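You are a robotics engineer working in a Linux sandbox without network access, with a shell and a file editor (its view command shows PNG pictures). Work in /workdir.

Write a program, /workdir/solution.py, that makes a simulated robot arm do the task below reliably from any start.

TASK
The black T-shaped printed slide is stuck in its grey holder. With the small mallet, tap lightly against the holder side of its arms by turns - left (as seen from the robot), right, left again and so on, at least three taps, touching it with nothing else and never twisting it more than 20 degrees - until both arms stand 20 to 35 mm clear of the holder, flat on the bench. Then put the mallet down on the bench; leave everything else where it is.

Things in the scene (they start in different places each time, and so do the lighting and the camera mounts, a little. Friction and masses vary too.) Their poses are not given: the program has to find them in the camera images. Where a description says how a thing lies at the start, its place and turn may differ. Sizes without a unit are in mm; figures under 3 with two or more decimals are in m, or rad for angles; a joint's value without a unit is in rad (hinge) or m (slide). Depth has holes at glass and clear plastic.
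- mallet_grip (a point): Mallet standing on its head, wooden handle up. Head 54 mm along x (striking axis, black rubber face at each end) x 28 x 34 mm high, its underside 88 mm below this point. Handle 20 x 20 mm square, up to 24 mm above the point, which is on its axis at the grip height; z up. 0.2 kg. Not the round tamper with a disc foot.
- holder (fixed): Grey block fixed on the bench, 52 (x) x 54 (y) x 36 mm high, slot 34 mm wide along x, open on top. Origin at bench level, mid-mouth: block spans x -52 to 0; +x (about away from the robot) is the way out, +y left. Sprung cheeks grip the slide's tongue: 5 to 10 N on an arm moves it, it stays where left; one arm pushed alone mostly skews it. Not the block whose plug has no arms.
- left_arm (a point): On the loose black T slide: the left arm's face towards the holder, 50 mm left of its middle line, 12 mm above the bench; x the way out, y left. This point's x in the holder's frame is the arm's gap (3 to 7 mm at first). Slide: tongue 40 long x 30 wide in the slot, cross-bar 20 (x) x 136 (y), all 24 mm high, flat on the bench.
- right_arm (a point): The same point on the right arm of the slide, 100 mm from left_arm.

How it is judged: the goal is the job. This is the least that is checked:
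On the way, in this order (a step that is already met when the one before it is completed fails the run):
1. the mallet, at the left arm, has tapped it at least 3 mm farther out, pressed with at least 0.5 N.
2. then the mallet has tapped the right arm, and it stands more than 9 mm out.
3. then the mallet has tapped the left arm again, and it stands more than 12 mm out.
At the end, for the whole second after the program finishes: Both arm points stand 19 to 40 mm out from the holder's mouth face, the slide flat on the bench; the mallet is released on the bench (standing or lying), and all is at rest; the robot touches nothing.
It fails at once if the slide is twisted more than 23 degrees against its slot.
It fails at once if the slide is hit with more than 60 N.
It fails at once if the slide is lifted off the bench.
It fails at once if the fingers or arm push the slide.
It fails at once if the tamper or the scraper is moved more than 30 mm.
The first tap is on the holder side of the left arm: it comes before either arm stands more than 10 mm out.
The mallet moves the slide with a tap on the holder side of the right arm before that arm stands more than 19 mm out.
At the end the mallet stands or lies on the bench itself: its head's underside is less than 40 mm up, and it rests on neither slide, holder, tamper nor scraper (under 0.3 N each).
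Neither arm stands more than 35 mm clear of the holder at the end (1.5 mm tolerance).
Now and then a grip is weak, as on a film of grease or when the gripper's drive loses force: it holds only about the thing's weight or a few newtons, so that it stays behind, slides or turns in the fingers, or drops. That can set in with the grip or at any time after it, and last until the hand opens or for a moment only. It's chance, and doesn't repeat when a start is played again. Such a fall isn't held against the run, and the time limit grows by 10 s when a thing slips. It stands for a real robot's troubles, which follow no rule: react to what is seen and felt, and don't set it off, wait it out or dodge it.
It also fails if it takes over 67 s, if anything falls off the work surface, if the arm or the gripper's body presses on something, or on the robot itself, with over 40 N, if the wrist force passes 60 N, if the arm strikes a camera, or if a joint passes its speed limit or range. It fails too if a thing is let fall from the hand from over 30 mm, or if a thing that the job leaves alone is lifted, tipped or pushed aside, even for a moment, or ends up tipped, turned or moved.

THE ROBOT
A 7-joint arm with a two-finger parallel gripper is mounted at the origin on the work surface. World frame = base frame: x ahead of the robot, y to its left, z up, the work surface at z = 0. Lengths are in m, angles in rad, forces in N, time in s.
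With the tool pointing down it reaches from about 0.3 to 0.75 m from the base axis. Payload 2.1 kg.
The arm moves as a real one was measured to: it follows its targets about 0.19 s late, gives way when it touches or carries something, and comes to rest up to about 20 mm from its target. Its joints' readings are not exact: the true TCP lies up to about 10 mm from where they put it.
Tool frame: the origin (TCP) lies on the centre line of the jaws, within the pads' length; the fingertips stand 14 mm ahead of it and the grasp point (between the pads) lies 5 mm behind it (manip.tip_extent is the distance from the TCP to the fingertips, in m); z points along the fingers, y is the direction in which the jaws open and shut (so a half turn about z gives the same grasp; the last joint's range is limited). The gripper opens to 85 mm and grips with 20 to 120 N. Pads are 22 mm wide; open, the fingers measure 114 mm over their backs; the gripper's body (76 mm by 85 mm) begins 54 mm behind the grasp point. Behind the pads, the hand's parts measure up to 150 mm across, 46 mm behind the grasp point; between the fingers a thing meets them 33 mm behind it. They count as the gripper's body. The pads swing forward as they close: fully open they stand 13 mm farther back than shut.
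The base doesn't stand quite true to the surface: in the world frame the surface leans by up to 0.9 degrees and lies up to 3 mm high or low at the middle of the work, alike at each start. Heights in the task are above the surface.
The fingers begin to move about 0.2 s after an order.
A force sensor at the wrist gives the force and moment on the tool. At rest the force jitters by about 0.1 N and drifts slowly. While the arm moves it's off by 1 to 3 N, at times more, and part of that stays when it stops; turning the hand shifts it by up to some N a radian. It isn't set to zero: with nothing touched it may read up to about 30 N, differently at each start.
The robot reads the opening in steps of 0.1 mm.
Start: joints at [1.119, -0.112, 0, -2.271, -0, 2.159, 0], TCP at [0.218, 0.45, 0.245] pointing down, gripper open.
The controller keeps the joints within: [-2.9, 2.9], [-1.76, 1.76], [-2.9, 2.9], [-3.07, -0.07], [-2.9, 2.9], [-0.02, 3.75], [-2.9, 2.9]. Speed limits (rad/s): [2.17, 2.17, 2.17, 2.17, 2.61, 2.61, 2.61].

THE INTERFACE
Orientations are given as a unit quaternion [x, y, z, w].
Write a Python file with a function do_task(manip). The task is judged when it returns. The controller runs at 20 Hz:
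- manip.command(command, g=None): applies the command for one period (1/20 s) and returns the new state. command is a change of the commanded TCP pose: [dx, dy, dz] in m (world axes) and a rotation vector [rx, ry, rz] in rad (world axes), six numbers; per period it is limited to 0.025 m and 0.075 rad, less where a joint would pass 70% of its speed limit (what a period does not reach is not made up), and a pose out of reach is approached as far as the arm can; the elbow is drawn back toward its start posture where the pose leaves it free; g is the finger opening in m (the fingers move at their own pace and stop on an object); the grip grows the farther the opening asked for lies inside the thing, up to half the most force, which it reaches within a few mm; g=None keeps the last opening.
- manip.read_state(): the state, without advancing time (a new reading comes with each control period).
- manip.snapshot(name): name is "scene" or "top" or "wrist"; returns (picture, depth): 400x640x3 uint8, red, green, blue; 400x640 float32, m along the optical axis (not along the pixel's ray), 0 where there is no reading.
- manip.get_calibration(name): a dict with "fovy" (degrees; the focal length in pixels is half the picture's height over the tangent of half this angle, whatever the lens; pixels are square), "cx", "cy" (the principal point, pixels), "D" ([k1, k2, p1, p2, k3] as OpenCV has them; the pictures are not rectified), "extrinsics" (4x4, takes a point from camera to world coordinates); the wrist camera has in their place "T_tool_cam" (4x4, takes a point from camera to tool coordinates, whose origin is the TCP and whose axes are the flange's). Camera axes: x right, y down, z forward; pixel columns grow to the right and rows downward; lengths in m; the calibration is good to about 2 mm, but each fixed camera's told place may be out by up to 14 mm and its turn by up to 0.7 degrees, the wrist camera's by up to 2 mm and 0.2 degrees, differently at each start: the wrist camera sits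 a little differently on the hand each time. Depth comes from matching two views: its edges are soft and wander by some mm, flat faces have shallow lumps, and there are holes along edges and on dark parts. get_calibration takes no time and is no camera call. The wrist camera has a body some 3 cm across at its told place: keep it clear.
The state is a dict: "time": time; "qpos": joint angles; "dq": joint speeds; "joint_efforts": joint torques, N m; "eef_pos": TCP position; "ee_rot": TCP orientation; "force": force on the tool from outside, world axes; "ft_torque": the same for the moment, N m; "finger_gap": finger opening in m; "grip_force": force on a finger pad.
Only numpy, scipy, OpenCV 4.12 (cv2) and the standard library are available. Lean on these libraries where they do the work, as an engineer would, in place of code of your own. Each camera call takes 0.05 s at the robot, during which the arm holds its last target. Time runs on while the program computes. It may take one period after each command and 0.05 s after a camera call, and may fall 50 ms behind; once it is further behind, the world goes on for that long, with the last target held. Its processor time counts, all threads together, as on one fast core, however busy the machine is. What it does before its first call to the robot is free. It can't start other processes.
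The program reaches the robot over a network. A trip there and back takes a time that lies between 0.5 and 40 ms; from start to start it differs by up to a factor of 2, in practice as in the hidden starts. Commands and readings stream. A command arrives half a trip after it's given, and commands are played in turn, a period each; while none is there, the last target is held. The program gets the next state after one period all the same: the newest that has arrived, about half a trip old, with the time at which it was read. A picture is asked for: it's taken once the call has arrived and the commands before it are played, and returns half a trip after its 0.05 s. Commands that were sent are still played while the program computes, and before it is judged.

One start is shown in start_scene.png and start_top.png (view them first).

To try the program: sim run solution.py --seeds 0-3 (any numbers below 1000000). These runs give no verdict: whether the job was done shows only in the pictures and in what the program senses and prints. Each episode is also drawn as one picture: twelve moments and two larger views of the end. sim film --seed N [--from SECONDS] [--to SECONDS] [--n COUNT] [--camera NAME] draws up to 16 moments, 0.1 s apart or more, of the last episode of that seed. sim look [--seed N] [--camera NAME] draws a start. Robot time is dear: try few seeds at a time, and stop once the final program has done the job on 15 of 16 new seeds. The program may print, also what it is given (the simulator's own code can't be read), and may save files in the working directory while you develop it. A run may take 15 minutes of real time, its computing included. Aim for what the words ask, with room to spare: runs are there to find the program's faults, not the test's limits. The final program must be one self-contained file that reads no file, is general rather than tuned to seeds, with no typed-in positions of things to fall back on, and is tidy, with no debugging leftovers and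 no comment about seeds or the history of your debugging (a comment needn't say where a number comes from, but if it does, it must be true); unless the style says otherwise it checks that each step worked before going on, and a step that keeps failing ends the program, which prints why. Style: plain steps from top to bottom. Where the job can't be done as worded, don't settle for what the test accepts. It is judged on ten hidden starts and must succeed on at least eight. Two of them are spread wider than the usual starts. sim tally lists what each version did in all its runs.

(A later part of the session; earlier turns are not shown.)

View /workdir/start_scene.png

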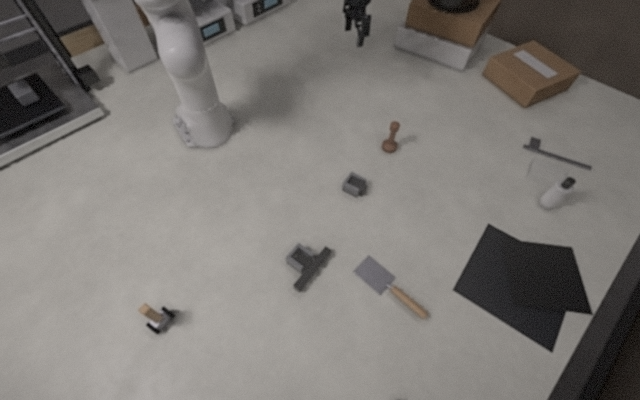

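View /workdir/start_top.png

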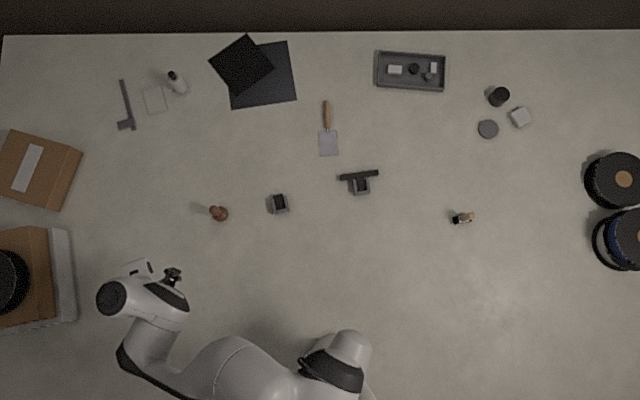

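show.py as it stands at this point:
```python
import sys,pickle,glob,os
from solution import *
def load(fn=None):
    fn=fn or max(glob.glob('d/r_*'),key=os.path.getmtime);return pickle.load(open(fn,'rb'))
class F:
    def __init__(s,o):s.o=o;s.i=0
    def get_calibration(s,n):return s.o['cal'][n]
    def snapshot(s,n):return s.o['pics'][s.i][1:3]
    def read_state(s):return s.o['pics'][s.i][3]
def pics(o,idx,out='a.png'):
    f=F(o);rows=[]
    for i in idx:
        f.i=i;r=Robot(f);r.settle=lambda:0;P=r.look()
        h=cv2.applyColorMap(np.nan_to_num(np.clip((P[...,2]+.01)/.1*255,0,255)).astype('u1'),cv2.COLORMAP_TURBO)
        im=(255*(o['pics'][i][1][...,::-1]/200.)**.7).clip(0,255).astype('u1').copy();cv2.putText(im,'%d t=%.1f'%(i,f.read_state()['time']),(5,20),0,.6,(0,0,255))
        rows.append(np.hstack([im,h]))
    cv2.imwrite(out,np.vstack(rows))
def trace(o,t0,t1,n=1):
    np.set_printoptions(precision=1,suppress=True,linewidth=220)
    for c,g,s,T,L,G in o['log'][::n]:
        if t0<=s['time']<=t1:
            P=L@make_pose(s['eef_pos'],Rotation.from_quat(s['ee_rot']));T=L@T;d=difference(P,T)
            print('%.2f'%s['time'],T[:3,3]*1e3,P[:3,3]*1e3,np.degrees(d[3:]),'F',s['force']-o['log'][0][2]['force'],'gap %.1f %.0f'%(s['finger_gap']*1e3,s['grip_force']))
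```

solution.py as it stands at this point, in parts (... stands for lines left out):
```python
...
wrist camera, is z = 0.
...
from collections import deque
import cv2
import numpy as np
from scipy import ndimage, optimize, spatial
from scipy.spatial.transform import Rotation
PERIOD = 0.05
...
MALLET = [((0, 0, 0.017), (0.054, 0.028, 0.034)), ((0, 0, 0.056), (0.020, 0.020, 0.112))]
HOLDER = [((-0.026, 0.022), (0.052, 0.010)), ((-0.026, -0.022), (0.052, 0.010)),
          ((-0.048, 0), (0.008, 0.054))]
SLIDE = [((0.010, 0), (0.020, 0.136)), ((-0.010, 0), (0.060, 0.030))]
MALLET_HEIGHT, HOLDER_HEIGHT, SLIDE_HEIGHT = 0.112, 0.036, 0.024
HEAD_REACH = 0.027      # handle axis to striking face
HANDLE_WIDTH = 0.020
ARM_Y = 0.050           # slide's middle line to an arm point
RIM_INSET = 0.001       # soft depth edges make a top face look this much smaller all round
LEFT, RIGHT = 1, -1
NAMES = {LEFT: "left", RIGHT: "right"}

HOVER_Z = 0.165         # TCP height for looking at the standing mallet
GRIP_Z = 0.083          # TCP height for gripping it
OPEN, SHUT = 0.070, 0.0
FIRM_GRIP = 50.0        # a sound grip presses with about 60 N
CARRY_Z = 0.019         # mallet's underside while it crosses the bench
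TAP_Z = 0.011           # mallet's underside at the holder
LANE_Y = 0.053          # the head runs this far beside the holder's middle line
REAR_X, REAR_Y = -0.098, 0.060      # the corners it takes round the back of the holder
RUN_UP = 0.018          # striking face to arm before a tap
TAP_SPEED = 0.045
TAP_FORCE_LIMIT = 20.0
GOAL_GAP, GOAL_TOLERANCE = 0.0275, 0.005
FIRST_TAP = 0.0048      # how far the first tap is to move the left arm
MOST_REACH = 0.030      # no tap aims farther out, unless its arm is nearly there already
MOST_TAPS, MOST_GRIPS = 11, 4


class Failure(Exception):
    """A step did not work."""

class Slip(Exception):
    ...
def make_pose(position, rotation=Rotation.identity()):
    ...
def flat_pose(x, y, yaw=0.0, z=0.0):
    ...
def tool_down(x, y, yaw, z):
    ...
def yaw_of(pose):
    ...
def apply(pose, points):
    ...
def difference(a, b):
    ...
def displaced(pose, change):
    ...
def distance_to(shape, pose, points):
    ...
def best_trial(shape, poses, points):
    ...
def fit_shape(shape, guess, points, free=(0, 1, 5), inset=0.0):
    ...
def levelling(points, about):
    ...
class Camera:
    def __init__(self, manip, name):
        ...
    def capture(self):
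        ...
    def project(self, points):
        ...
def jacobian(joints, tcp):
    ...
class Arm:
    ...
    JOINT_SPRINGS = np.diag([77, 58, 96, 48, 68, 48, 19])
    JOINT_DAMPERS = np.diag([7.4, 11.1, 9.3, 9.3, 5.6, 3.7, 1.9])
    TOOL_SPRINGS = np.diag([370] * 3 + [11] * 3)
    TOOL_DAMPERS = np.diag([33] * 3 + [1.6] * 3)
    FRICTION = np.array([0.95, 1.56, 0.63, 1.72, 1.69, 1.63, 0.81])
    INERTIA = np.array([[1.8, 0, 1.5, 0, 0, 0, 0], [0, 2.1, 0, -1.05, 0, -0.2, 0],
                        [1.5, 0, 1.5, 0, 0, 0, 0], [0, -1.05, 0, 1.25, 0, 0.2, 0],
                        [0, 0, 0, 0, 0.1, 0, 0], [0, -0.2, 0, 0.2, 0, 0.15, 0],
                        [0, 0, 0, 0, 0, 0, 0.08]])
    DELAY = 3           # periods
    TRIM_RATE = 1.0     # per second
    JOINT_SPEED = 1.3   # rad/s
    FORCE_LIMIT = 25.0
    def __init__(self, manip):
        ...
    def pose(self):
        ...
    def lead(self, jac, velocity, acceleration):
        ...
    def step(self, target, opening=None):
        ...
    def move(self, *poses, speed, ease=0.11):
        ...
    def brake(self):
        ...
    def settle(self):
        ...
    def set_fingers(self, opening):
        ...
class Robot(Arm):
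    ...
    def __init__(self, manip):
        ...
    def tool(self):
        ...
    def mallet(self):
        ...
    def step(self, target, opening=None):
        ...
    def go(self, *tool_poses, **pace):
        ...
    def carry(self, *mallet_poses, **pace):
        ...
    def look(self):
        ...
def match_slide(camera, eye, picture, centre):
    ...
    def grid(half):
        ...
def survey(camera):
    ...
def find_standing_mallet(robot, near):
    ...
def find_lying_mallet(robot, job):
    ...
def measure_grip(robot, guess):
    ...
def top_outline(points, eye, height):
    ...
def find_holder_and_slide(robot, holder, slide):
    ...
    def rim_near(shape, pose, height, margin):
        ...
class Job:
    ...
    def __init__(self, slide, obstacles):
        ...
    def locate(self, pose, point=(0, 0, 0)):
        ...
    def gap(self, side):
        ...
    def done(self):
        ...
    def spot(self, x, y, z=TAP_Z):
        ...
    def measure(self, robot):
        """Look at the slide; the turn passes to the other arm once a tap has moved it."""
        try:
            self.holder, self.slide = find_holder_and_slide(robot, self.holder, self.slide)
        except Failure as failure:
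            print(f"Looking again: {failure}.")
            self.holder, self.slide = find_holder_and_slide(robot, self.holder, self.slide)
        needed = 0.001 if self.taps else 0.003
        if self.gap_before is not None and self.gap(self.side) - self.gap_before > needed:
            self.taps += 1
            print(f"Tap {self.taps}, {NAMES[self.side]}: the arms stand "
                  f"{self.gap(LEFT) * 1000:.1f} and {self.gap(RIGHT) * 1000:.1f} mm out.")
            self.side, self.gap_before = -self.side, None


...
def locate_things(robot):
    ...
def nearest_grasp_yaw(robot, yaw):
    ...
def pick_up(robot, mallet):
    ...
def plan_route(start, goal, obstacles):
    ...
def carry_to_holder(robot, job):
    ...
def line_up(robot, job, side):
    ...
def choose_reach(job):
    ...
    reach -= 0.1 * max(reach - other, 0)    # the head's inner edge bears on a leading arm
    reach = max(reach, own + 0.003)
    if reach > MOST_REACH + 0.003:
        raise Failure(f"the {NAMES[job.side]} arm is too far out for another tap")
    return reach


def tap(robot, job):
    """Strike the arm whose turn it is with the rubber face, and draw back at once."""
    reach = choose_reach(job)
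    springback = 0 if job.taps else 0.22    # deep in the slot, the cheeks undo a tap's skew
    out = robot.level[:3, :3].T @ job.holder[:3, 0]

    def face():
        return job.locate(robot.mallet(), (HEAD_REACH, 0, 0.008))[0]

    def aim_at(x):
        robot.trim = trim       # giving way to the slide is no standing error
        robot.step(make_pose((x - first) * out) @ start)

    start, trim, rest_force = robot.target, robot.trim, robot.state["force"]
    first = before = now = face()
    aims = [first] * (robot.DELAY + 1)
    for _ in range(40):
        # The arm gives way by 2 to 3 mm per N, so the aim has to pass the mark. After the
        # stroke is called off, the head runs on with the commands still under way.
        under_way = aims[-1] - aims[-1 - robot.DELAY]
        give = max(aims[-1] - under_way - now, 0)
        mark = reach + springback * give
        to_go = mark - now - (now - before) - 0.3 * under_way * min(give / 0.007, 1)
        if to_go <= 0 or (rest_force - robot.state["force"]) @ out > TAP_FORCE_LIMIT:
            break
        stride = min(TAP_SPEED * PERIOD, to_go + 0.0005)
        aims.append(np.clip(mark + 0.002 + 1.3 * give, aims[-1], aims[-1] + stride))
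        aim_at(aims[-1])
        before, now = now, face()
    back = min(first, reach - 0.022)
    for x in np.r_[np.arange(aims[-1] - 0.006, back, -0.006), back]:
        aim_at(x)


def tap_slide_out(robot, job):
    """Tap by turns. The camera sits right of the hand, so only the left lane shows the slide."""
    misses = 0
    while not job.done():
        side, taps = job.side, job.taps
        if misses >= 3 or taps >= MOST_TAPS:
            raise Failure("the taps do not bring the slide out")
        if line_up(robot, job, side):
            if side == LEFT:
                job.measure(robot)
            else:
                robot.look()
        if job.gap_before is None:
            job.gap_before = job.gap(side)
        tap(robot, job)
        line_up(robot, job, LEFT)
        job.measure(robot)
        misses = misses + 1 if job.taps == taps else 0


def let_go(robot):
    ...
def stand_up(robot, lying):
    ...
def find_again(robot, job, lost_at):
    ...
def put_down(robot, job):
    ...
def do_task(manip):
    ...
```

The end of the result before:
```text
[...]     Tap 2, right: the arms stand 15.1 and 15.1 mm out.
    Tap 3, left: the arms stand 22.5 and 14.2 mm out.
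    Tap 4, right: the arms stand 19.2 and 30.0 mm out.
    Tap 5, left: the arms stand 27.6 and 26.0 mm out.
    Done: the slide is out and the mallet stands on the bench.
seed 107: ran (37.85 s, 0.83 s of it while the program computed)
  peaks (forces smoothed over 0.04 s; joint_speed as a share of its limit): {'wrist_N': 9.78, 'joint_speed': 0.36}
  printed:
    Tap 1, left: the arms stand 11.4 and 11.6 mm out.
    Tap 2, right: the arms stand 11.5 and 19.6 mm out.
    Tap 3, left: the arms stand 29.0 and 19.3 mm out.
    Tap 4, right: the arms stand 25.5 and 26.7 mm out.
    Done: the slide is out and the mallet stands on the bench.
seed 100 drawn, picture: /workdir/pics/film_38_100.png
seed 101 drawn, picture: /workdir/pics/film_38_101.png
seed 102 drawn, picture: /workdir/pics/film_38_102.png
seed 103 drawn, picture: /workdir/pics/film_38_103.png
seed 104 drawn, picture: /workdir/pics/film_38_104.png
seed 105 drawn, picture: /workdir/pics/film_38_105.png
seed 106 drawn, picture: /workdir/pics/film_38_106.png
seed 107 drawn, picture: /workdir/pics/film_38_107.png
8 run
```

```bash
cd /workdir; cat dbg_solution.py wrap.txt > dev.py; sim run dev.py --seeds 104-105 | grep -v "mallet \[\|drawn"; cat > t9.py <<'E'
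from show import *
np.set_printoptions(precision=1,suppress=True,linewidth=250)
for fn in sorted(glob.glob('d/r_*'),key=os.path.getmtime)[-2:]:
    o=load(fn);L=o['log'];T=np.array([l[3][:3,3] for l in L]);d=np.diff(T,axis=0);n=0;print(fn)
    for i in range(20,len(d)-9):
        if abs(np.linalg.norm(d[i])-.006)<1e-5 and abs(np.linalg.norm(d[i-1])-.006)>1e-4 and L[i][5] is not None and L[i+8][5] is not None and abs(np.linalg.norm(d[i+1])-.006)<1e-5 and n<4:
            u=-d[i]/.006;G=L[i][5];n+=1;S=L[i-14:i+5]
            F=np.array([apply(make_pose(l[2]['eef_pos'],Rotation.from_quat(l[2]['ee_rot']))@G,(0,0,.008))@u for l in S])*1e3
            A=np.array([apply(l[3]@G,(0,0,.008))@u for l in S])*1e3
            print(' aim ',A-F[0]);print(' face',F-F[0]);print(' F   ',np.array([(L[i-24][2]['force']-l[2]['force'])@u for l in S]));print()
E
python3 t9.py
```

View /workdir/pics/film_38_105.png

```text
seed 104: ran (39.49 s, 0.47 s of it while the program computed)
  peaks (forces smoothed over 0.04 s; joint_speed as a share of its limit): {'wrist_N': 5.29, 'joint_speed': 0.42}
  printed:
    grip [2.0654 0.9642] -0.7 0.96
       t 14.1 L 6.4 R 5.7 head [-138.    -1.8    9.5]
       t 15.9 L 4.5 R 5.4 head [-41.8  51.8   9.3]
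       tap 1 from 4.5 reach 9.3 got 10.6 aim 19.2 peak 2.8 n 19
       t 17.5 L 7.3 R 8.6 head [-44.7  57.3   9.5]
       tap 1 from 7.3 reach 12.1 got 15.3 aim 24.9 peak 4.0 n 22
       t 19.8 L 13.4 R 14.5 head [-43.6  50.2  11.5]
    Tap 1, left: the arms stand 13.4 and 14.5 mm out.
       tap -1 from 14.5 reach 21.5 got 22.9 aim 33.6 peak 4.3 n 18
       t 25.6 L 15.3 R 19.4 head [-31.3  52.6   7.8]
    Tap 2, right: the arms stand 15.3 and 19.4 mm out.
       tap 1 from 15.3 reach 27.5 got 29.2 aim 38.1 peak 4.2 n 20
       t 27.8 L 28.1 R 19.1 head [-32.   51.2   9.5]
    Tap 3, left: the arms stand 28.1 and 19.1 mm out.
       tap -1 from 19.1 reach 28.3 got 29.0 aim 34.1 peak 2.2 n 15
       t 33.6 L 23.6 R 26.4 head [-17.   52.6   7.7]
    Tap 4, right: the arms stand 23.6 and 26.4 mm out.
       lowered to 83.2, force -0.2
    Done: the slide is out and the mallet stands on the bench.
    (np.float64(1.0), np.float64(1.1)) d/r_223876526.pkl end 38.1167
seed 105: ran (34.19 s, 0.47 s of it while the program computed)
  peaks (forces smoothed over 0.04 s; joint_speed as a share of its limit): {'wrist_N': 6.02, 'joint_speed': 0.47}
  printed:
    grip [-2.1933  0.7199] 0.6 0.97
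       t 10.0 L 3.8 R 2.7 head [-138.1   13.9   20. ]
       t 11.6 L 3.2 R 3.2 head [-39.3  53.7   9. ]
       tap 1 from 3.2 reach 8.0 got 13.4 aim 27.9 peak 4.7 n 19
       t 13.6 L 10.9 R 11.1 head [-49.2  53.8  11.1]
    Tap 1, left: the arms stand 10.9 and 11.1 mm out.
       tap -1 from 11.1 reach 19.0 got 20.0 aim 33.6 peak 4.2 n 17
       t 19.2 L 15.1 R 15.5 head [-30.7  52.1   7.1]
    Tap 2, right: the arms stand 15.1 and 15.5 mm out.
       tap 1 from 15.1 reach 23.6 got 25.4 aim 39.1 peak 3.6 n 20
       t 21.3 L 24.0 R 14.6 head [-37.8  51.8   8.7]
    Tap 3, left: the arms stand 24.0 and 14.6 mm out.
       tap -1 from 14.6 reach 29.0 got 29.5 aim 40.8 peak 2.4 n 19
       t 27.2 L 17.4 R 27.8 head [-17.5  52.    7.1]
    Tap 4, right: the arms stand 17.4 and 27.8 mm out.
       tap 1 from 17.4 reach 28.3 got 28.7 aim 37.5 peak 1.5 n 13
       t 28.4 L 27.4 R 22.9 head [-26.2  54.3   7.7]
    Tap 5, left: the arms stand 27.4 and 22.9 mm out.
       lowered to 82.5, force 0.2
    Done: the slide is out and the mallet stands on the bench.
    (np.float64(1.0), np.float64(1.0)) d/r_223865945.pkl end 32.8
2 run
d/r_223865945.pkl
 aim  [ 3.9  6.1  8.4 10.6 12.9 15.1 17.4 18.4 19.8 22.1 24.3 26.6 28.8 31.1 32.8 26.8 20.8 14.8  8.8]
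 face [ 0.   2.3  4.8  7.3  9.8 12.1 13.4 13.5 13.5 13.4 13.6 14.1 15.2 16.7 18.5 20.5 22.1 21.9 21. ]
 F    [-0.3 -0.  -0.1  0.2  0.   0.7  3.1  3.4  2.4  2.3  4.2  4.1  4.5  4.7  5.   4.5  2.   0.9 -0.5]

 aim  [ 3.1  5.3  7.6  9.8 12.1 14.3 16.6 18.8 21.1 23.3 25.4 27.7 29.9 32.2 33.4 27.4 21.4 15.4  9.4]
 face [ 0.   1.4  3.2  5.4  7.8 10.3 12.6 15.  16.4 16.6 17.  17.7 18.6 19.7 21.  22.4 23.2 22.8 22.3]
 F    [ 2.5  1.3  1.3  2.1  1.7  2.3  2.1  2.1  4.6  5.   5.1  5.3  5.1  6.   6.1  5.3  2.7  1.3 -0.7]

 aim  [ 5.4  7.6  9.9 12.1 14.4 16.6 18.9 21.1 23.4 25.6 27.9 30.1 32.4 34.1 34.7 28.7 22.7 16.7 10.7]
 face [ 0.   2.3  4.7  7.   9.4 11.7 14.  16.2 16.9 17.4 17.8 18.5 19.4 20.7 22.2 23.7 24.2 23.8 23.4]
 F    [ 0.5  0.3 -0.1  0.2 -0.6 -0.2 -0.1  1.   2.7  2.5  2.7  3.7  3.1  3.1  2.9  2.5  2.2 -1.2 -2.8]

 aim  [ 4.1  6.3  8.6 10.8 13.1 15.3 17.6 19.8 22.1 24.3 26.6 28.8 30.7 32.5 33.3 27.3 21.3 15.3  9.3]
 face [ 0.   2.2  4.6  7.1  9.5 11.8 13.8 15.8 17.6 19.3 20.3 21.2 22.2 23.3 24.4 25.4 25.7 25.2 24.4]
 F    [ 2.   1.8  1.6  2.2  2.3  2.   2.3  1.9  1.9  3.   3.6  4.6  4.6  3.8  4.4  4.5  3.7  0.9 -0.1]

d/r_223876526.pkl
 aim  [ 6.3  8.6 10.8 13.1 15.3 17.6 19.8 21.2 21.2 21.6 23.8 26.1 27.5 27.7 29.1 23.1 17.1 11.1  5.1]
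 face [ 0.   2.9  5.8  8.5 11.  13.2 15.4 16.5 16.5 16.5 16.2 16.5 17.2 18.3 19.2 19.5 19.7 19.6 18.7]
 F    [ 0.3 -0.4  1.1  1.2  1.   1.2  0.9  3.   2.6  2.1  1.7  3.4  3.6  3.1  2.4  3.9  2.4  1.4 -0.5]

 aim  [ 6.3  8.6 10.8 13.1 15.3 17.6 19.8 20.1 20.9 23.1 25.4 27.3 28.3 30.4 30.9 24.9 18.9 12.9  6.9]
 face [ 0.   2.4  4.7  6.9  9.2 11.4 12.8 13.2 13.4 13.4 13.5 14.  15.2 16.6 17.7 18.8 19.3 18.8 17.6]
 F    [-1.6 -0.1  0.6 -0.2  0.2 -0.9  1.4  2.1  1.4  1.6  2.7  2.2  1.3  1.4  3.   2.1  1.4 -0.9 -2.6]

 aim  [ 4.9  7.1  9.4 11.6 13.9 16.1 18.4 20.6 22.9 23.6 25.3 27.5 28.8 30.  30.8 24.8 18.8 12.8  6.8]
 face [ 0.   1.8  3.9  6.3  8.8 11.3 13.7 16.1 17.1 17.5 18.1 18.4 18.8 19.9 21.1 22.  22.3 21.8 20.9]
 F    [ 1.   1.4  1.   1.4  1.6  0.5  0.8  2.6  3.2  3.1  3.   3.8  4.8  3.7  3.9  3.2  2.5  0.3 -3. ]

 aim  [ 6.6  8.9 11.1 13.4 15.6 17.9 20.1 22.4 24.6 26.9 29.1 30.9 32.8 34.6 35.5 29.5 23.5 17.5 11.5]
 face [ 0.   2.6  5.2  7.8 10.3 12.7 15.1 17.1 18.5 19.6 20.4 21.2 22.2 23.2 24.5 26.1 26.9 26.6 26.1]
 F    [-0.7 -0.9 -1.4 -0.6 -0.1 -0.5 -0.7  0.1  1.4  2.8  2.   2.   1.8  3.2  2.1  1.2  0.2 -0.9 -2.2]
```

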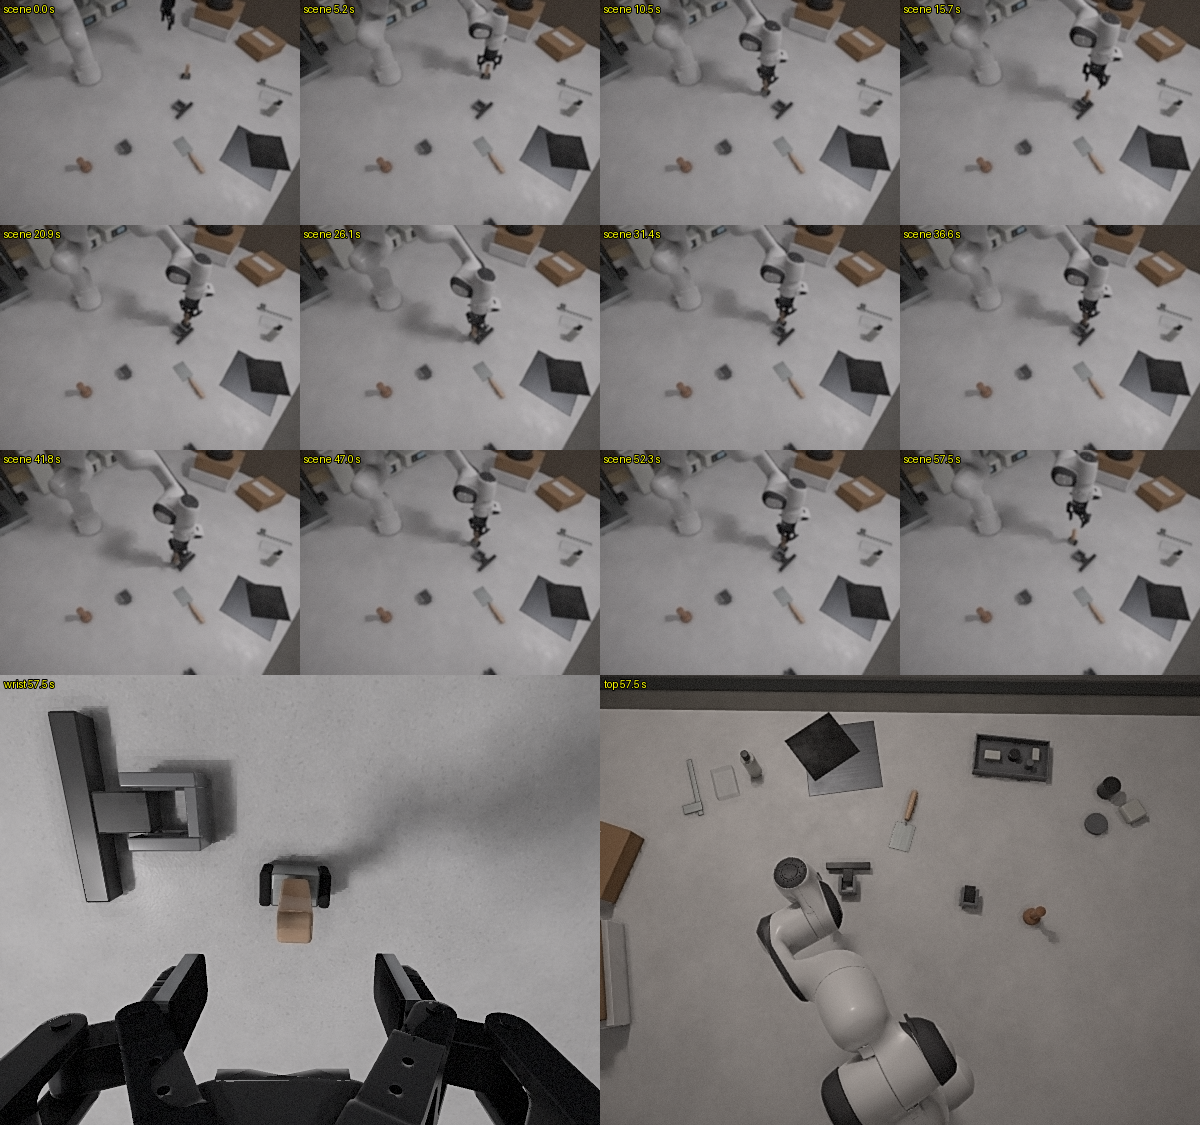

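```bash
cd /workdir; python3 - <<'E'
s=open('solution.py').read()
a=s.index('def tap(robot, job)');b=s.index('def tap_slide_out')
s=s[:a]+'''def tap(robot, job):
    """Strike the arm whose turn it is with the rubber face, and draw back at once."""
    gap, reach = job.gap(job.side), choose_reach(job)
    out = robot.level[:3, :3].T @ job.holder[:3, 0]

    def face():
        return job.locate(robot.mallet(), (HEAD_REACH, 0, 0.008))[0]

    def aim_at(x):
        robot.trim = trim       # giving way to the slide is no standing error
        robot.step(make_pose((x - first) * out) @ start)

    # Deep in the slot the first millimetres of a tap spring back, so there the stroke
    # is counted from where the head stalls against the arm.
    await_stall = max(gap, job.gap(-job.side)) < DEEP_GAP
    mark = reach + (0.006 if await_stall else 0)
    start, trim, rest_force = robot.target, robot.trim, robot.state["force"]
    first = before = now = face()
    aims = [first] * (robot.DELAY + 1)
    for _ in range(40):
        if await_stall and now > gap - 0.001 and now - before < TAP_SPEED * PERIOD / 3:
            mark, await_stall = min(mark, now + reach - gap), False
        # The arm gives way by 2 to 3 mm per N, so the aim has to pass the mark. After the
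        # stroke is called off, the head runs on with the commands still under way.
        under_way = aims[-1] - aims[-1 - robot.DELAY]
        give = max(aims[-1] - under_way - now, 0)
        to_go = mark - now - (now - before) - 0.3 * under_way * min(give / 0.007, 1)
        if to_go <= 0 or (rest_force - robot.state["force"]) @ out > TAP_FORCE_LIMIT:
            break
        stride = min(TAP_SPEED * PERIOD, to_go + 0.0005)
        aims.append(np.clip(mark + 0.002 + 1.3 * give, aims[-1], aims[-1] + stride))
        aim_at(aims[-1])
        before, now = now, face()
    back = min(first, reach - 0.022)
    for x in np.r_[np.arange(aims[-1] - 0.006, back, -0.006), back]:
        aim_at(x)


'''+s[b:]
s=s.replace("FIRST_TAP = 0.0048      #","FIRST_TAP = 0.005       #").replace("MOST_REACH = 0.030 ","DEEP_GAP = 0.0125       # up to this gap the cheeks hold the slide straight\nMOST_REACH = 0.030 ")
s=s.replace("needed = 0.001 if self.taps else 0.003","needed = 0.001 if self.taps else 0.002").replace("CARRY_Z = 0.019","CARRY_Z = 0.022")
s=s.replace('''        misses = misses + 1 if job.taps == taps else 0
''','''        misses = misses + 1 if job.taps == taps else 0
        if misses:
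            print(f"The stroke did not move the {NAMES[side]} arm enough.")
''')
s=s.replace('''f"{self.gap(LEFT) * 1000:.1f} and {self.gap(RIGHT) * 1000:.1f} mm out.")''','''f"{self.gap(LEFT) * 1000:.1f} and {self.gap(RIGHT) * 1000:.1f} mm out "
                  f"(this one stood at {self.gap_before * 1000:.1f}).")''')
open('solution.py','w').write(s)
E
sim run solution.py --seeds 200-207 | grep -v drawn
```

```text
seed 200: ran (36.52 s, 0.49 s of it while the program computed)
  peaks (forces smoothed over 0.04 s; joint_speed as a share of its limit): {'wrist_N': 4.75, 'joint_speed': 0.34}
  printed:
    Tap 1, left: the arms stand 10.6 and 10.3 mm out (this one stood at 3.0).
    Tap 2, right: the arms stand 10.3 and 22.2 mm out (this one stood at 10.3).
    Tap 3, left: the arms stand 34.1 and 21.9 mm out (this one stood at 10.3).
    Tap 4, right: the arms stand 32.5 and 27.3 mm out (this one stood at 21.9).
    Done: the slide is out and the mallet stands on the bench.
seed 201: ran (37.85 s, 0.57 s of it while the program computed)
  peaks (forces smoothed over 0.04 s; joint_speed as a share of its limit): {'wrist_N': 6.98, 'joint_speed': 0.37}
  printed:
    Tap 1, left: the arms stand 12.2 and 11.4 mm out (this one stood at 5.3).
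    Tap 2, right: the arms stand 17.9 and 25.1 mm out (this one stood at 11.4).
    Tap 3, left: the arms stand 27.2 and 21.3 mm out (this one stood at 17.9).
    Tap 4, right: the arms stand 25.2 and 24.7 mm out (this one stood at 21.3).
    Done: the slide is out and the mallet stands on the bench.
seed 202: ran (33.52 s, 0.71 s of it while the program computed)
  peaks (forces smoothed over 0.04 s; joint_speed as a share of its limit): {'wrist_N': 8.01, 'joint_speed': 0.43}
  printed:
    Tap 1, left: the arms stand 12.5 and 12.6 mm out (this one stood at 5.4).
    Tap 2, right: the arms stand 14.4 and 21.6 mm out (this one stood at 12.6).
    Tap 3, left: the arms stand 31.0 and 17.6 mm out (this one stood at 14.4).
    Tap 4, right: the arms stand 26.4 and 28.0 mm out (this one stood at 17.6).
    Done: the slide is out and the mallet stands on the bench.
seed 203: ran (52.43 s, 0.5 s of it while the program computed)
  peaks (forces smoothed over 0.04 s; joint_speed as a share of its limit): {'wrist_N': 5.53, 'joint_speed': 0.47}
  printed:
    Taking a new grip at 9.0 s: the fingers are 20 mm apart and press with 26 N.
    Taking a new grip at 18.1 s: the fingers are 19 mm apart and press with 48 N.
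    Tap 1, left: the arms stand 11.5 and 11.6 mm out (this one stood at 4.6).
    Tap 2, right: the arms stand 14.8 and 23.6 mm out (this one stood at 11.6).
    Tap 3, left: the arms stand 30.4 and 18.2 mm out (this one stood at 14.8).
    Tap 4, right: the arms stand 26.9 and 27.5 mm out (this one stood at 18.2).
    Done: the slide is out and the mallet stands on the bench.
seed 204: ran (31.02 s, 0.3 s of it while the program computed)
  peaks (forces smoothed over 0.04 s; joint_speed as a share of its limit): {'wrist_N': 6.54, 'joint_speed': 0.41}
  printed:
    Tap 1, left: the arms stand 12.1 and 11.5 mm out (this one stood at 5.1).
    Tap 2, right: the arms stand 14.6 and 28.9 mm out (this one stood at 11.5).
    Tap 3, left: the arms stand 25.9 and 23.9 mm out (this one stood at 14.6).
    Stopped: the thing under the hand is not shaped like the mallet.
seed 205: ran (37.42 s, 0.28 s of it while the program computed)
  peaks (forces smoothed over 0.04 s; joint_speed as a share of its limit): {'wrist_N': 7.13, 'joint_speed': 0.39}
  printed:
    Tap 1, left: the arms stand 13.4 and 12.4 mm out (this one stood at 6.3).
    Tap 2, right: the arms stand 14.0 and 22.4 mm out (this one stood at 12.4).
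    Tap 3, left: the arms stand 31.5 and 20.6 mm out (this one stood at 14.0).
    Tap 4, right: the arms stand 28.8 and 26.4 mm out (this one stood at 20.6).
    Done: the slide is out and the mallet stands on the bench.
seed 206: ran (35.21 s, 0.12 s of it while the program computed)
  peaks (forces smoothed over 0.04 s; joint_speed as a share of its limit): {'wrist_N': 8.81, 'joint_speed': 0.41}
  printed:
    Tap 1, left: the arms stand 10.8 and 11.6 mm out (this one stood at 5.0).
    Tap 2, right: the arms stand 10.0 and 20.1 mm out (this one stood at 11.6).
    Tap 3, left: the arms stand 29.8 and 19.0 mm out (this one stood at 10.0).
    Tap 4, right: the arms stand 25.8 and 26.6 mm out (this one stood at 19.0).
    Done: the slide is out and the mallet stands on the bench.
seed 207: ran (56.11 s, 0.2 s of it while the program computed)
  peaks (forces smoothed over 0.04 s; joint_speed as a share of its limit): {'wrist_N': 7.8, 'joint_speed': 0.51}
  printed:
    Taking a new grip at 5.4 s: the fingers are 20 mm apart and press with 33 N.
    Taking a new grip at 11.6 s: the fingers are 20 mm apart and press with 29 N.
    Tap 1, left: the arms stand 11.8 and 12.4 mm out (this one stood at 5.4).
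    Taking a new grip at 26.6 s: the fingers are 20 mm apart and press with 20 N.
    Tap 2, right: the arms stand 11.4 and 18.5 mm out (this one stood at 12.3).
    Tap 3, left: the arms stand 29.5 and 18.1 mm out (this one stood at 11.4).
    Tap 4, right: the arms stand 25.4 and 26.8 mm out (this one stood at 18.1).
    Done: the slide is out and the mallet stands on the bench.
8 run
```

```bash
cd /workdir; cp $(ls -t pics/*_204.png | head -1) a.png; cat > t10.py <<'E'
from show import *
import solution
fs=solution.fit_shape
def f2(*a,**k):
    r=fs(*a,**k);print(round(r[1],2),end=' ');return r
solution.fit_shape=f2
for fn in sorted(glob.glob('d/r_*'),key=os.path.getmtime)[2:]:
    o=load(fn);f=F(o);f.i=len(o['pics'])-1;r=Robot(f);r.settle=lambda:0
    try:find_standing_mallet(r,r.tool()[:2,3])
    except Failure as e:print(e)
E
python3 t10.py
```

View /workdir/a.png

```text
0.92 0.96 0.95 0.96 0.94 0.94 0.96 0.96 0.93 0.93 0.94 0.93 no upright handle is seen where the mallet should be
0.94 0.93 0.95 0.95 0.95 0.94 0.94
```

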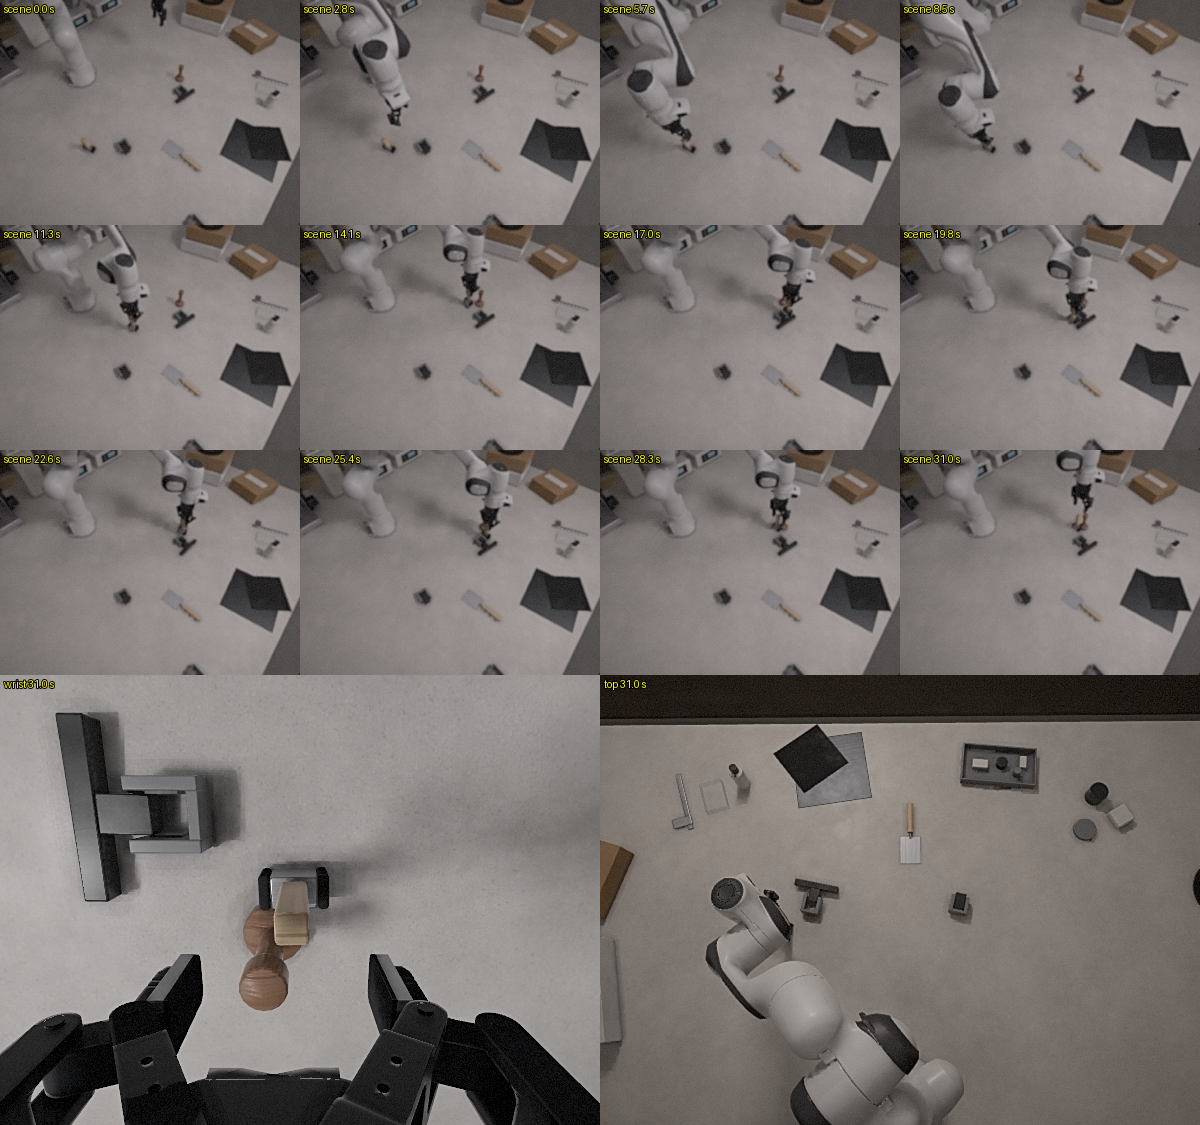

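```bash
cd /workdir; sim look --seed 204 --camera top; time (for s in $(seq 300 399); do echo $s; done | xargs -P4 -I{} sim look --seed {} --camera top >looks.txt); head -3 looks.txt; ls pics | grep -c look
```

```text
picture: /workdir/pics/look_1.png
picture: /workdir/pics/look_5.png
picture: /workdir/pics/look_3.png
picture: /workdir/pics/look_4.png
101

real	2m52.623s
user	0m7.633s
sys	0m1.895s
```

```bash
cd /workdir; cat > t11.py <<'E'
from show import *
o=load();cam=Camera(F(o),'top');print(cv2.imread('pics/look_1.png').shape)
E=cam.mount;rows=[];tiles=[]
for i in range(1,102):
    im=cv2.imread('pics/look_%d.png'%i)[...,::-1]
    if im.shape[0]!=400:im=cv2.resize(im,(640,400),interpolation=cv2.INTER_AREA)
    best=max((match_slide(cam,E,im,np.array([x,y])) for x in (.5,.565,.63,.695) for y in np.arange(-.36,.37,.065)),key=lambda m:m[0])
    H=best[1]@flat_pose(-.005,0)
    x,y=np.meshgrid(np.arange(.12,-.22,-.002),np.arange(.2,-.2,-.002),indexing='ij')
    v=cv2.remap(im[...,::-1].copy(),cam.project(apply(np.linalg.inv(E)@H,np.dstack([x,y,x*0+.012]))),None,cv2.INTER_LINEAR)
    cv2.rectangle(v,(100-37,60),(100+37,60+63),(0,255,0));cv2.putText(v,str(i),(2,12),0,.4,(0,0,255));tiles.append(v)
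    rows.append([best[0],*H[:2,3],np.degrees(yaw_of(H))])
R=np.array(rows);print(R.min(0),R.max(0))
pickle.dump(tiles,open('d/tiles.pkl','wb'))
cv2.imwrite('a.png',np.vstack([np.hstack(tiles[k:k+10]) for k in range(0,100,10)]))
E
time python3 t11.py
```

View /workdir/a.png

```text
(400, 640, 3)
[  0.62877226   0.46004866  -0.2617101  -44.        ] [ 0.87906742  0.67004866  0.29569587 60.        ]

real	31m42.441s
user	31m28.224s
sys	0m3.511s
```

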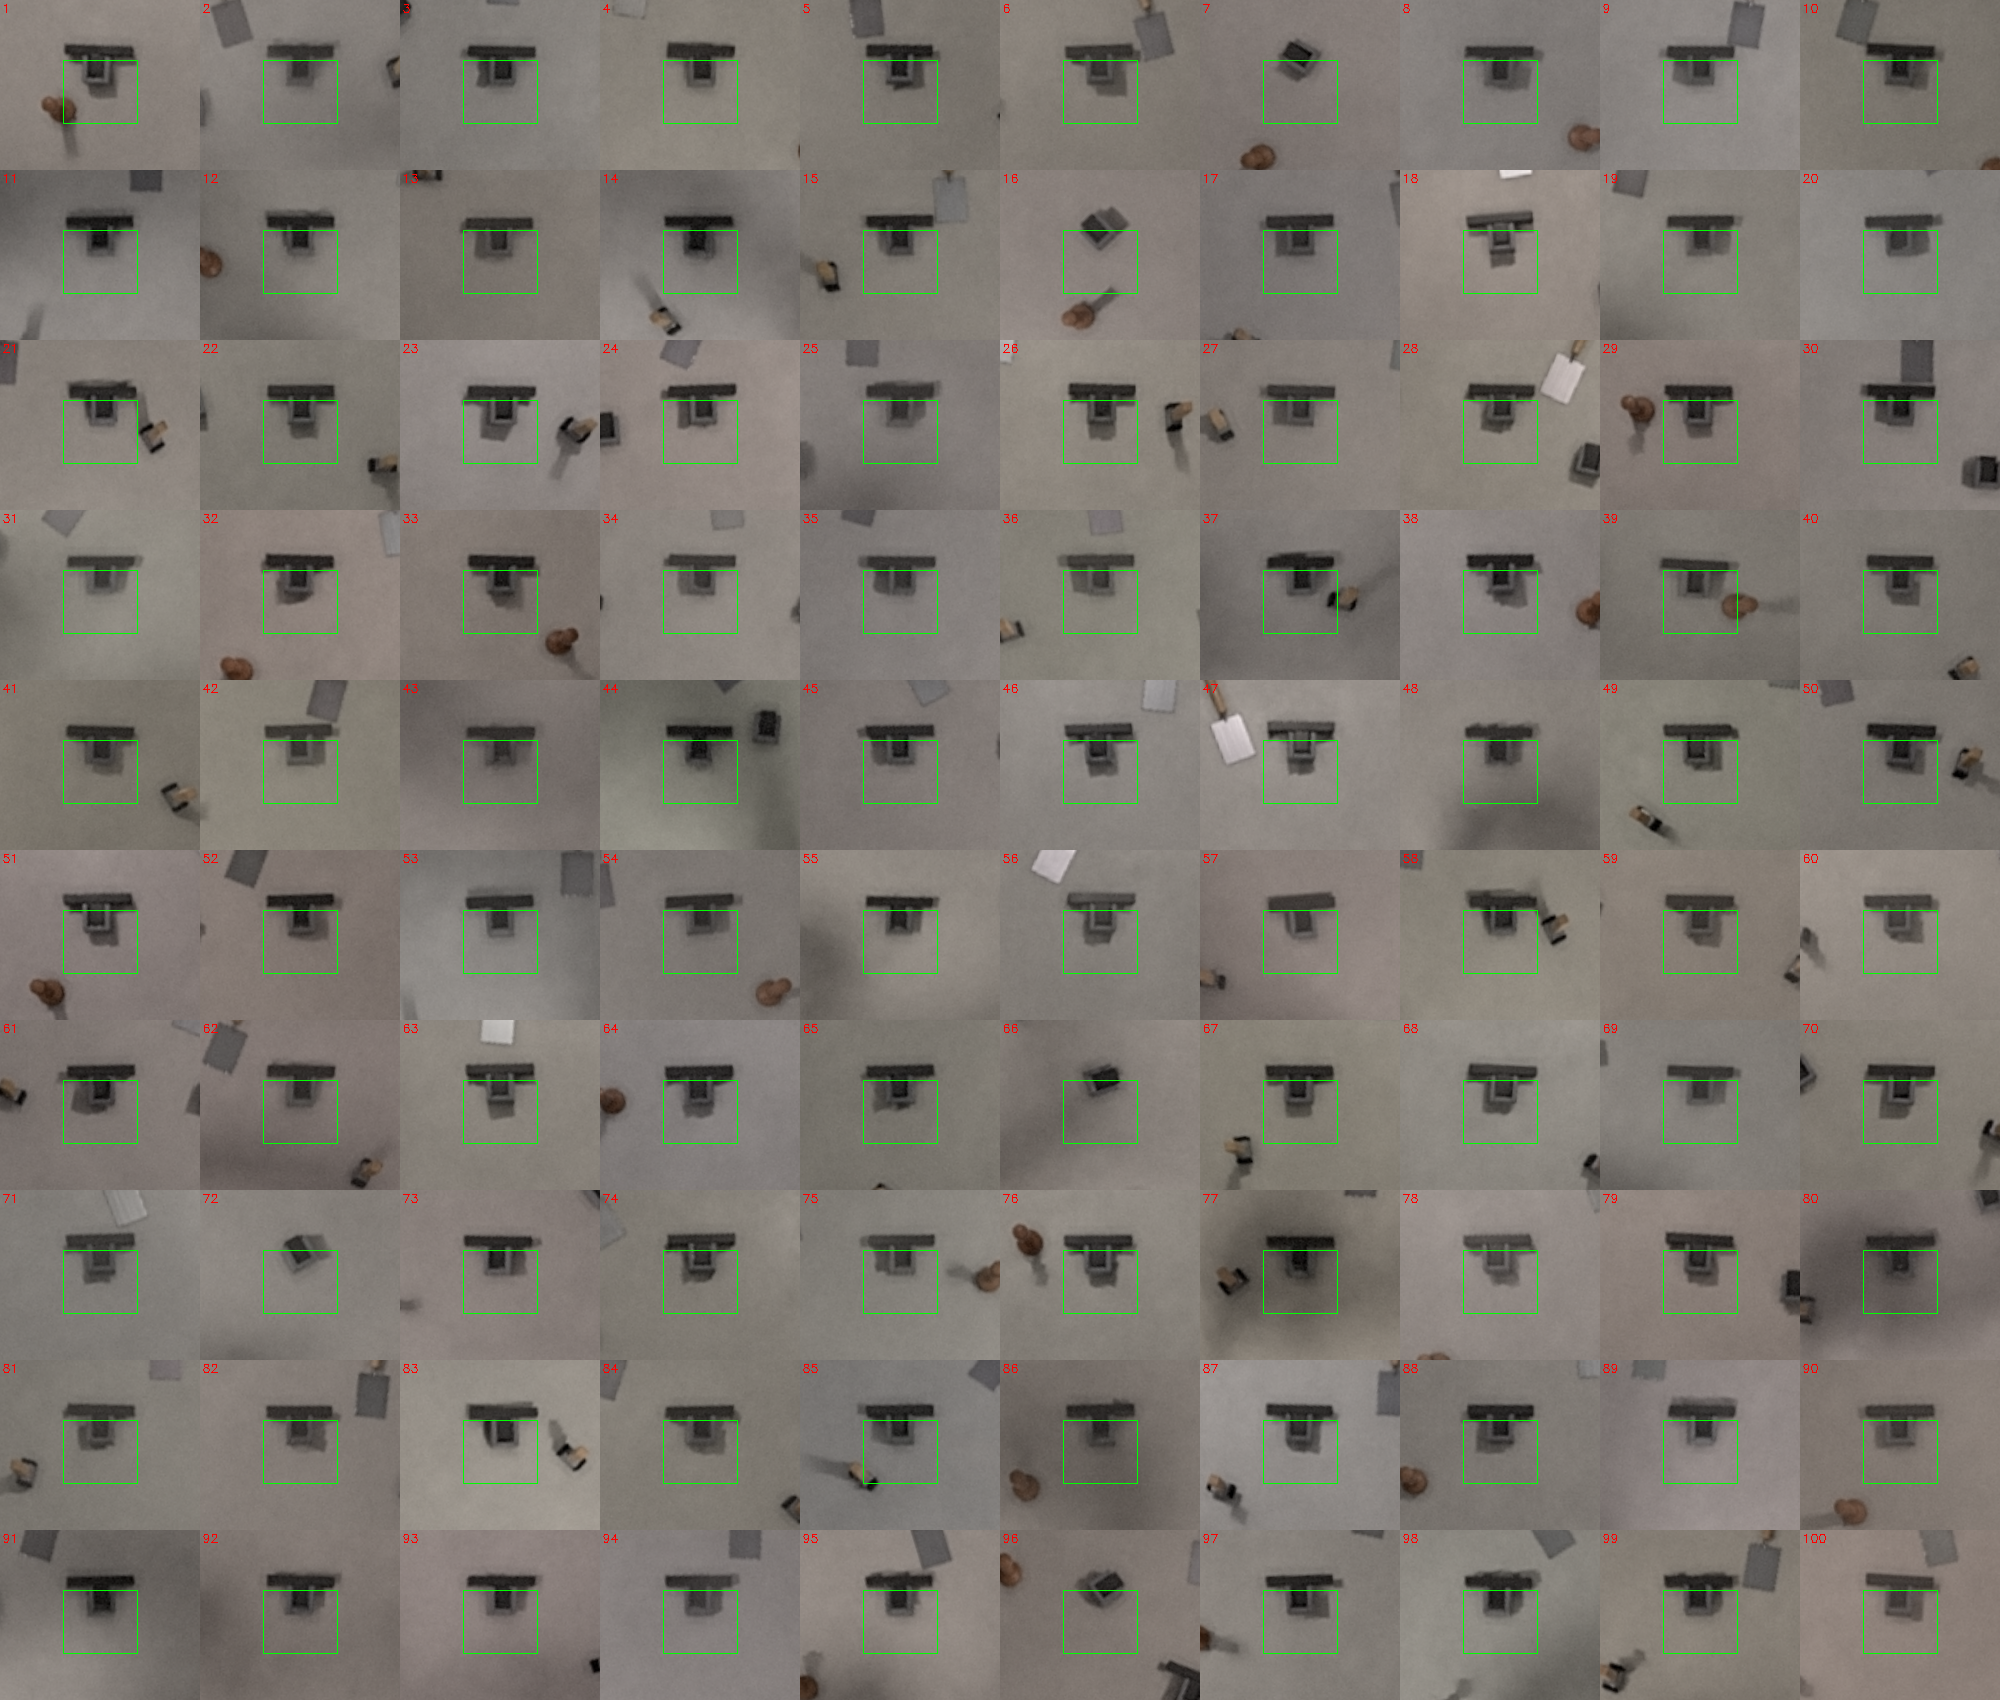

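```bash
cd /workdir; python3 -c "
import cv2,numpy as np
t=[cv2.imread('pics/look_%d.png'%i)[90:300,130:560] for i in (7,16,66,72,96,39)]
cv2.imwrite('a.png',np.vstack([np.hstack(t[:3]),np.hstack(t[3:])]))"; grep -n "look_39\.\|look_37\.\|look_33\.\|look_29\.\|look_85\." looks.txt; ls -l --time-style=full-iso pics/look_3[5-9].png; sed -n '/^def survey/,/^def find_lying/p' solution.py
```

View /workdir/a.png

```text
28:picture: /workdir/pics/look_29.png
31:picture: /workdir/pics/look_33.png
36:picture: /workdir/pics/look_37.png
38:picture: /workdir/pics/look_39.png
83:picture: /workdir/pics/look_85.png
-rw-r--r-- 1 agent agent 332335 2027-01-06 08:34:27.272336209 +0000 pics/look_35.png
-rw-r--r-- 1 agent agent 329328 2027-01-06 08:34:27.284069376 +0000 pics/look_36.png
-rw-r--r-- 1 agent agent 348634 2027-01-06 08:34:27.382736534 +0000 pics/look_37.png
-rw-r--r-- 1 agent agent 334961 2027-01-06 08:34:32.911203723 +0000 pics/look_38.png
-rw-r--r-- 1 agent agent 342926 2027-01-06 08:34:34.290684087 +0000 pics/look_39.png
def survey(camera):
    """Rough places from a fixed camera: the slide's pose, the mallet, all obstacles."""
    picture, points = camera.capture()
    points = apply(camera.mount, points)
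    in_reach = (points[..., 0] > 0.15) & (np.hypot(points[..., 0], points[..., 1]) < 0.82)
    bench = points[in_reach & (np.abs(points[..., 2]) < 0.05)][::10]
    level = levelling(bench, bench[:, :2].mean(axis=0))
    points = apply(level, points)
    raised = in_reach & (points[..., 2] > 0.012)
    labels, _ = ndimage.label(ndimage.binary_closing(raised, iterations=2))
    brightness = picture.max(axis=2) / np.median(picture.max(axis=2)[in_reach])

    slides, mallets, obstacles = [], [], []
    for label in np.flatnonzero(np.bincount(labels[raised]) >= 40):
        blob = (labels == label) & np.isfinite(points[..., 2])
        cloud = points[blob]
        height = np.percentile(cloud[:, 2], 95)
        upper = cloud[cloud[:, 2] > height - 0.025, :2]
        width = max(cv2.minAreaRect(upper.astype(np.float32))[1])
        if label == 0 or height > 0.3:      # the robot itself
            continue
        obstacles.append(cloud[:, :2])
        if height < 0.06 and width > 0.08:
            slides.append(match_slide(camera, level @ camera.mount, picture,
                                      cloud[:, :2].mean(axis=0)))
        elif 0.07 < height < 0.14 and width < 0.09:
            # The rubber faces are far darker than any part of the tamper.
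            darkest = np.percentile(brightness[ndimage.binary_dilation(blob, iterations=2)], 3)
            mallets.append((darkest, np.median(upper, axis=0)))
    score, slide = max(slides, key=lambda match: match[0], default=(0.0, None))
    if score < 0.6 or not mallets:
        raise Failure(f"the {camera.name} camera does not show both slide and mallet")
    return slide, [place for _, place in sorted(mallets, key=lambda m: m[0])], np.vstack(obstacles)


def find_standing_mallet(robot, near):
    """The pose of the mallet standing within 80 mm of `near`, from the wrist camera."""
    points = robot.look()[::2, ::2].reshape(-1, 3)
    points = points[np.linalg.norm(points[:, :2] - near, axis=1) < 0.11]
    top = points[(np.abs(points[:, 2] - MALLET_HEIGHT) < 0.005)
                 & (np.linalg.norm(points[:, :2] - near, axis=1) < 0.08)]
    if len(top) < 25:
        raise Failure("no upright handle is seen where the mallet should be")
    centre = np.median(top[:, :2], axis=0)
    points = points[(np.linalg.norm(points[:, :2] - centre, axis=1) < 0.03)
                    & (points[:, 2] > 0.026) & (points[:, 2] < MALLET_HEIGHT + 0.005)]
    trials = [flat_pose(*centre, yaw) for yaw in np.radians(np.arange(0, 180, 6))]
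    pose, share = fit_shape(MALLET, best_trial(MALLET, trials, points), points)
    if share < 0.75:
        raise Failure("the thing under the hand is not shaped like the mallet")
    return pose


def find_lying_mallet(robot, job):
```

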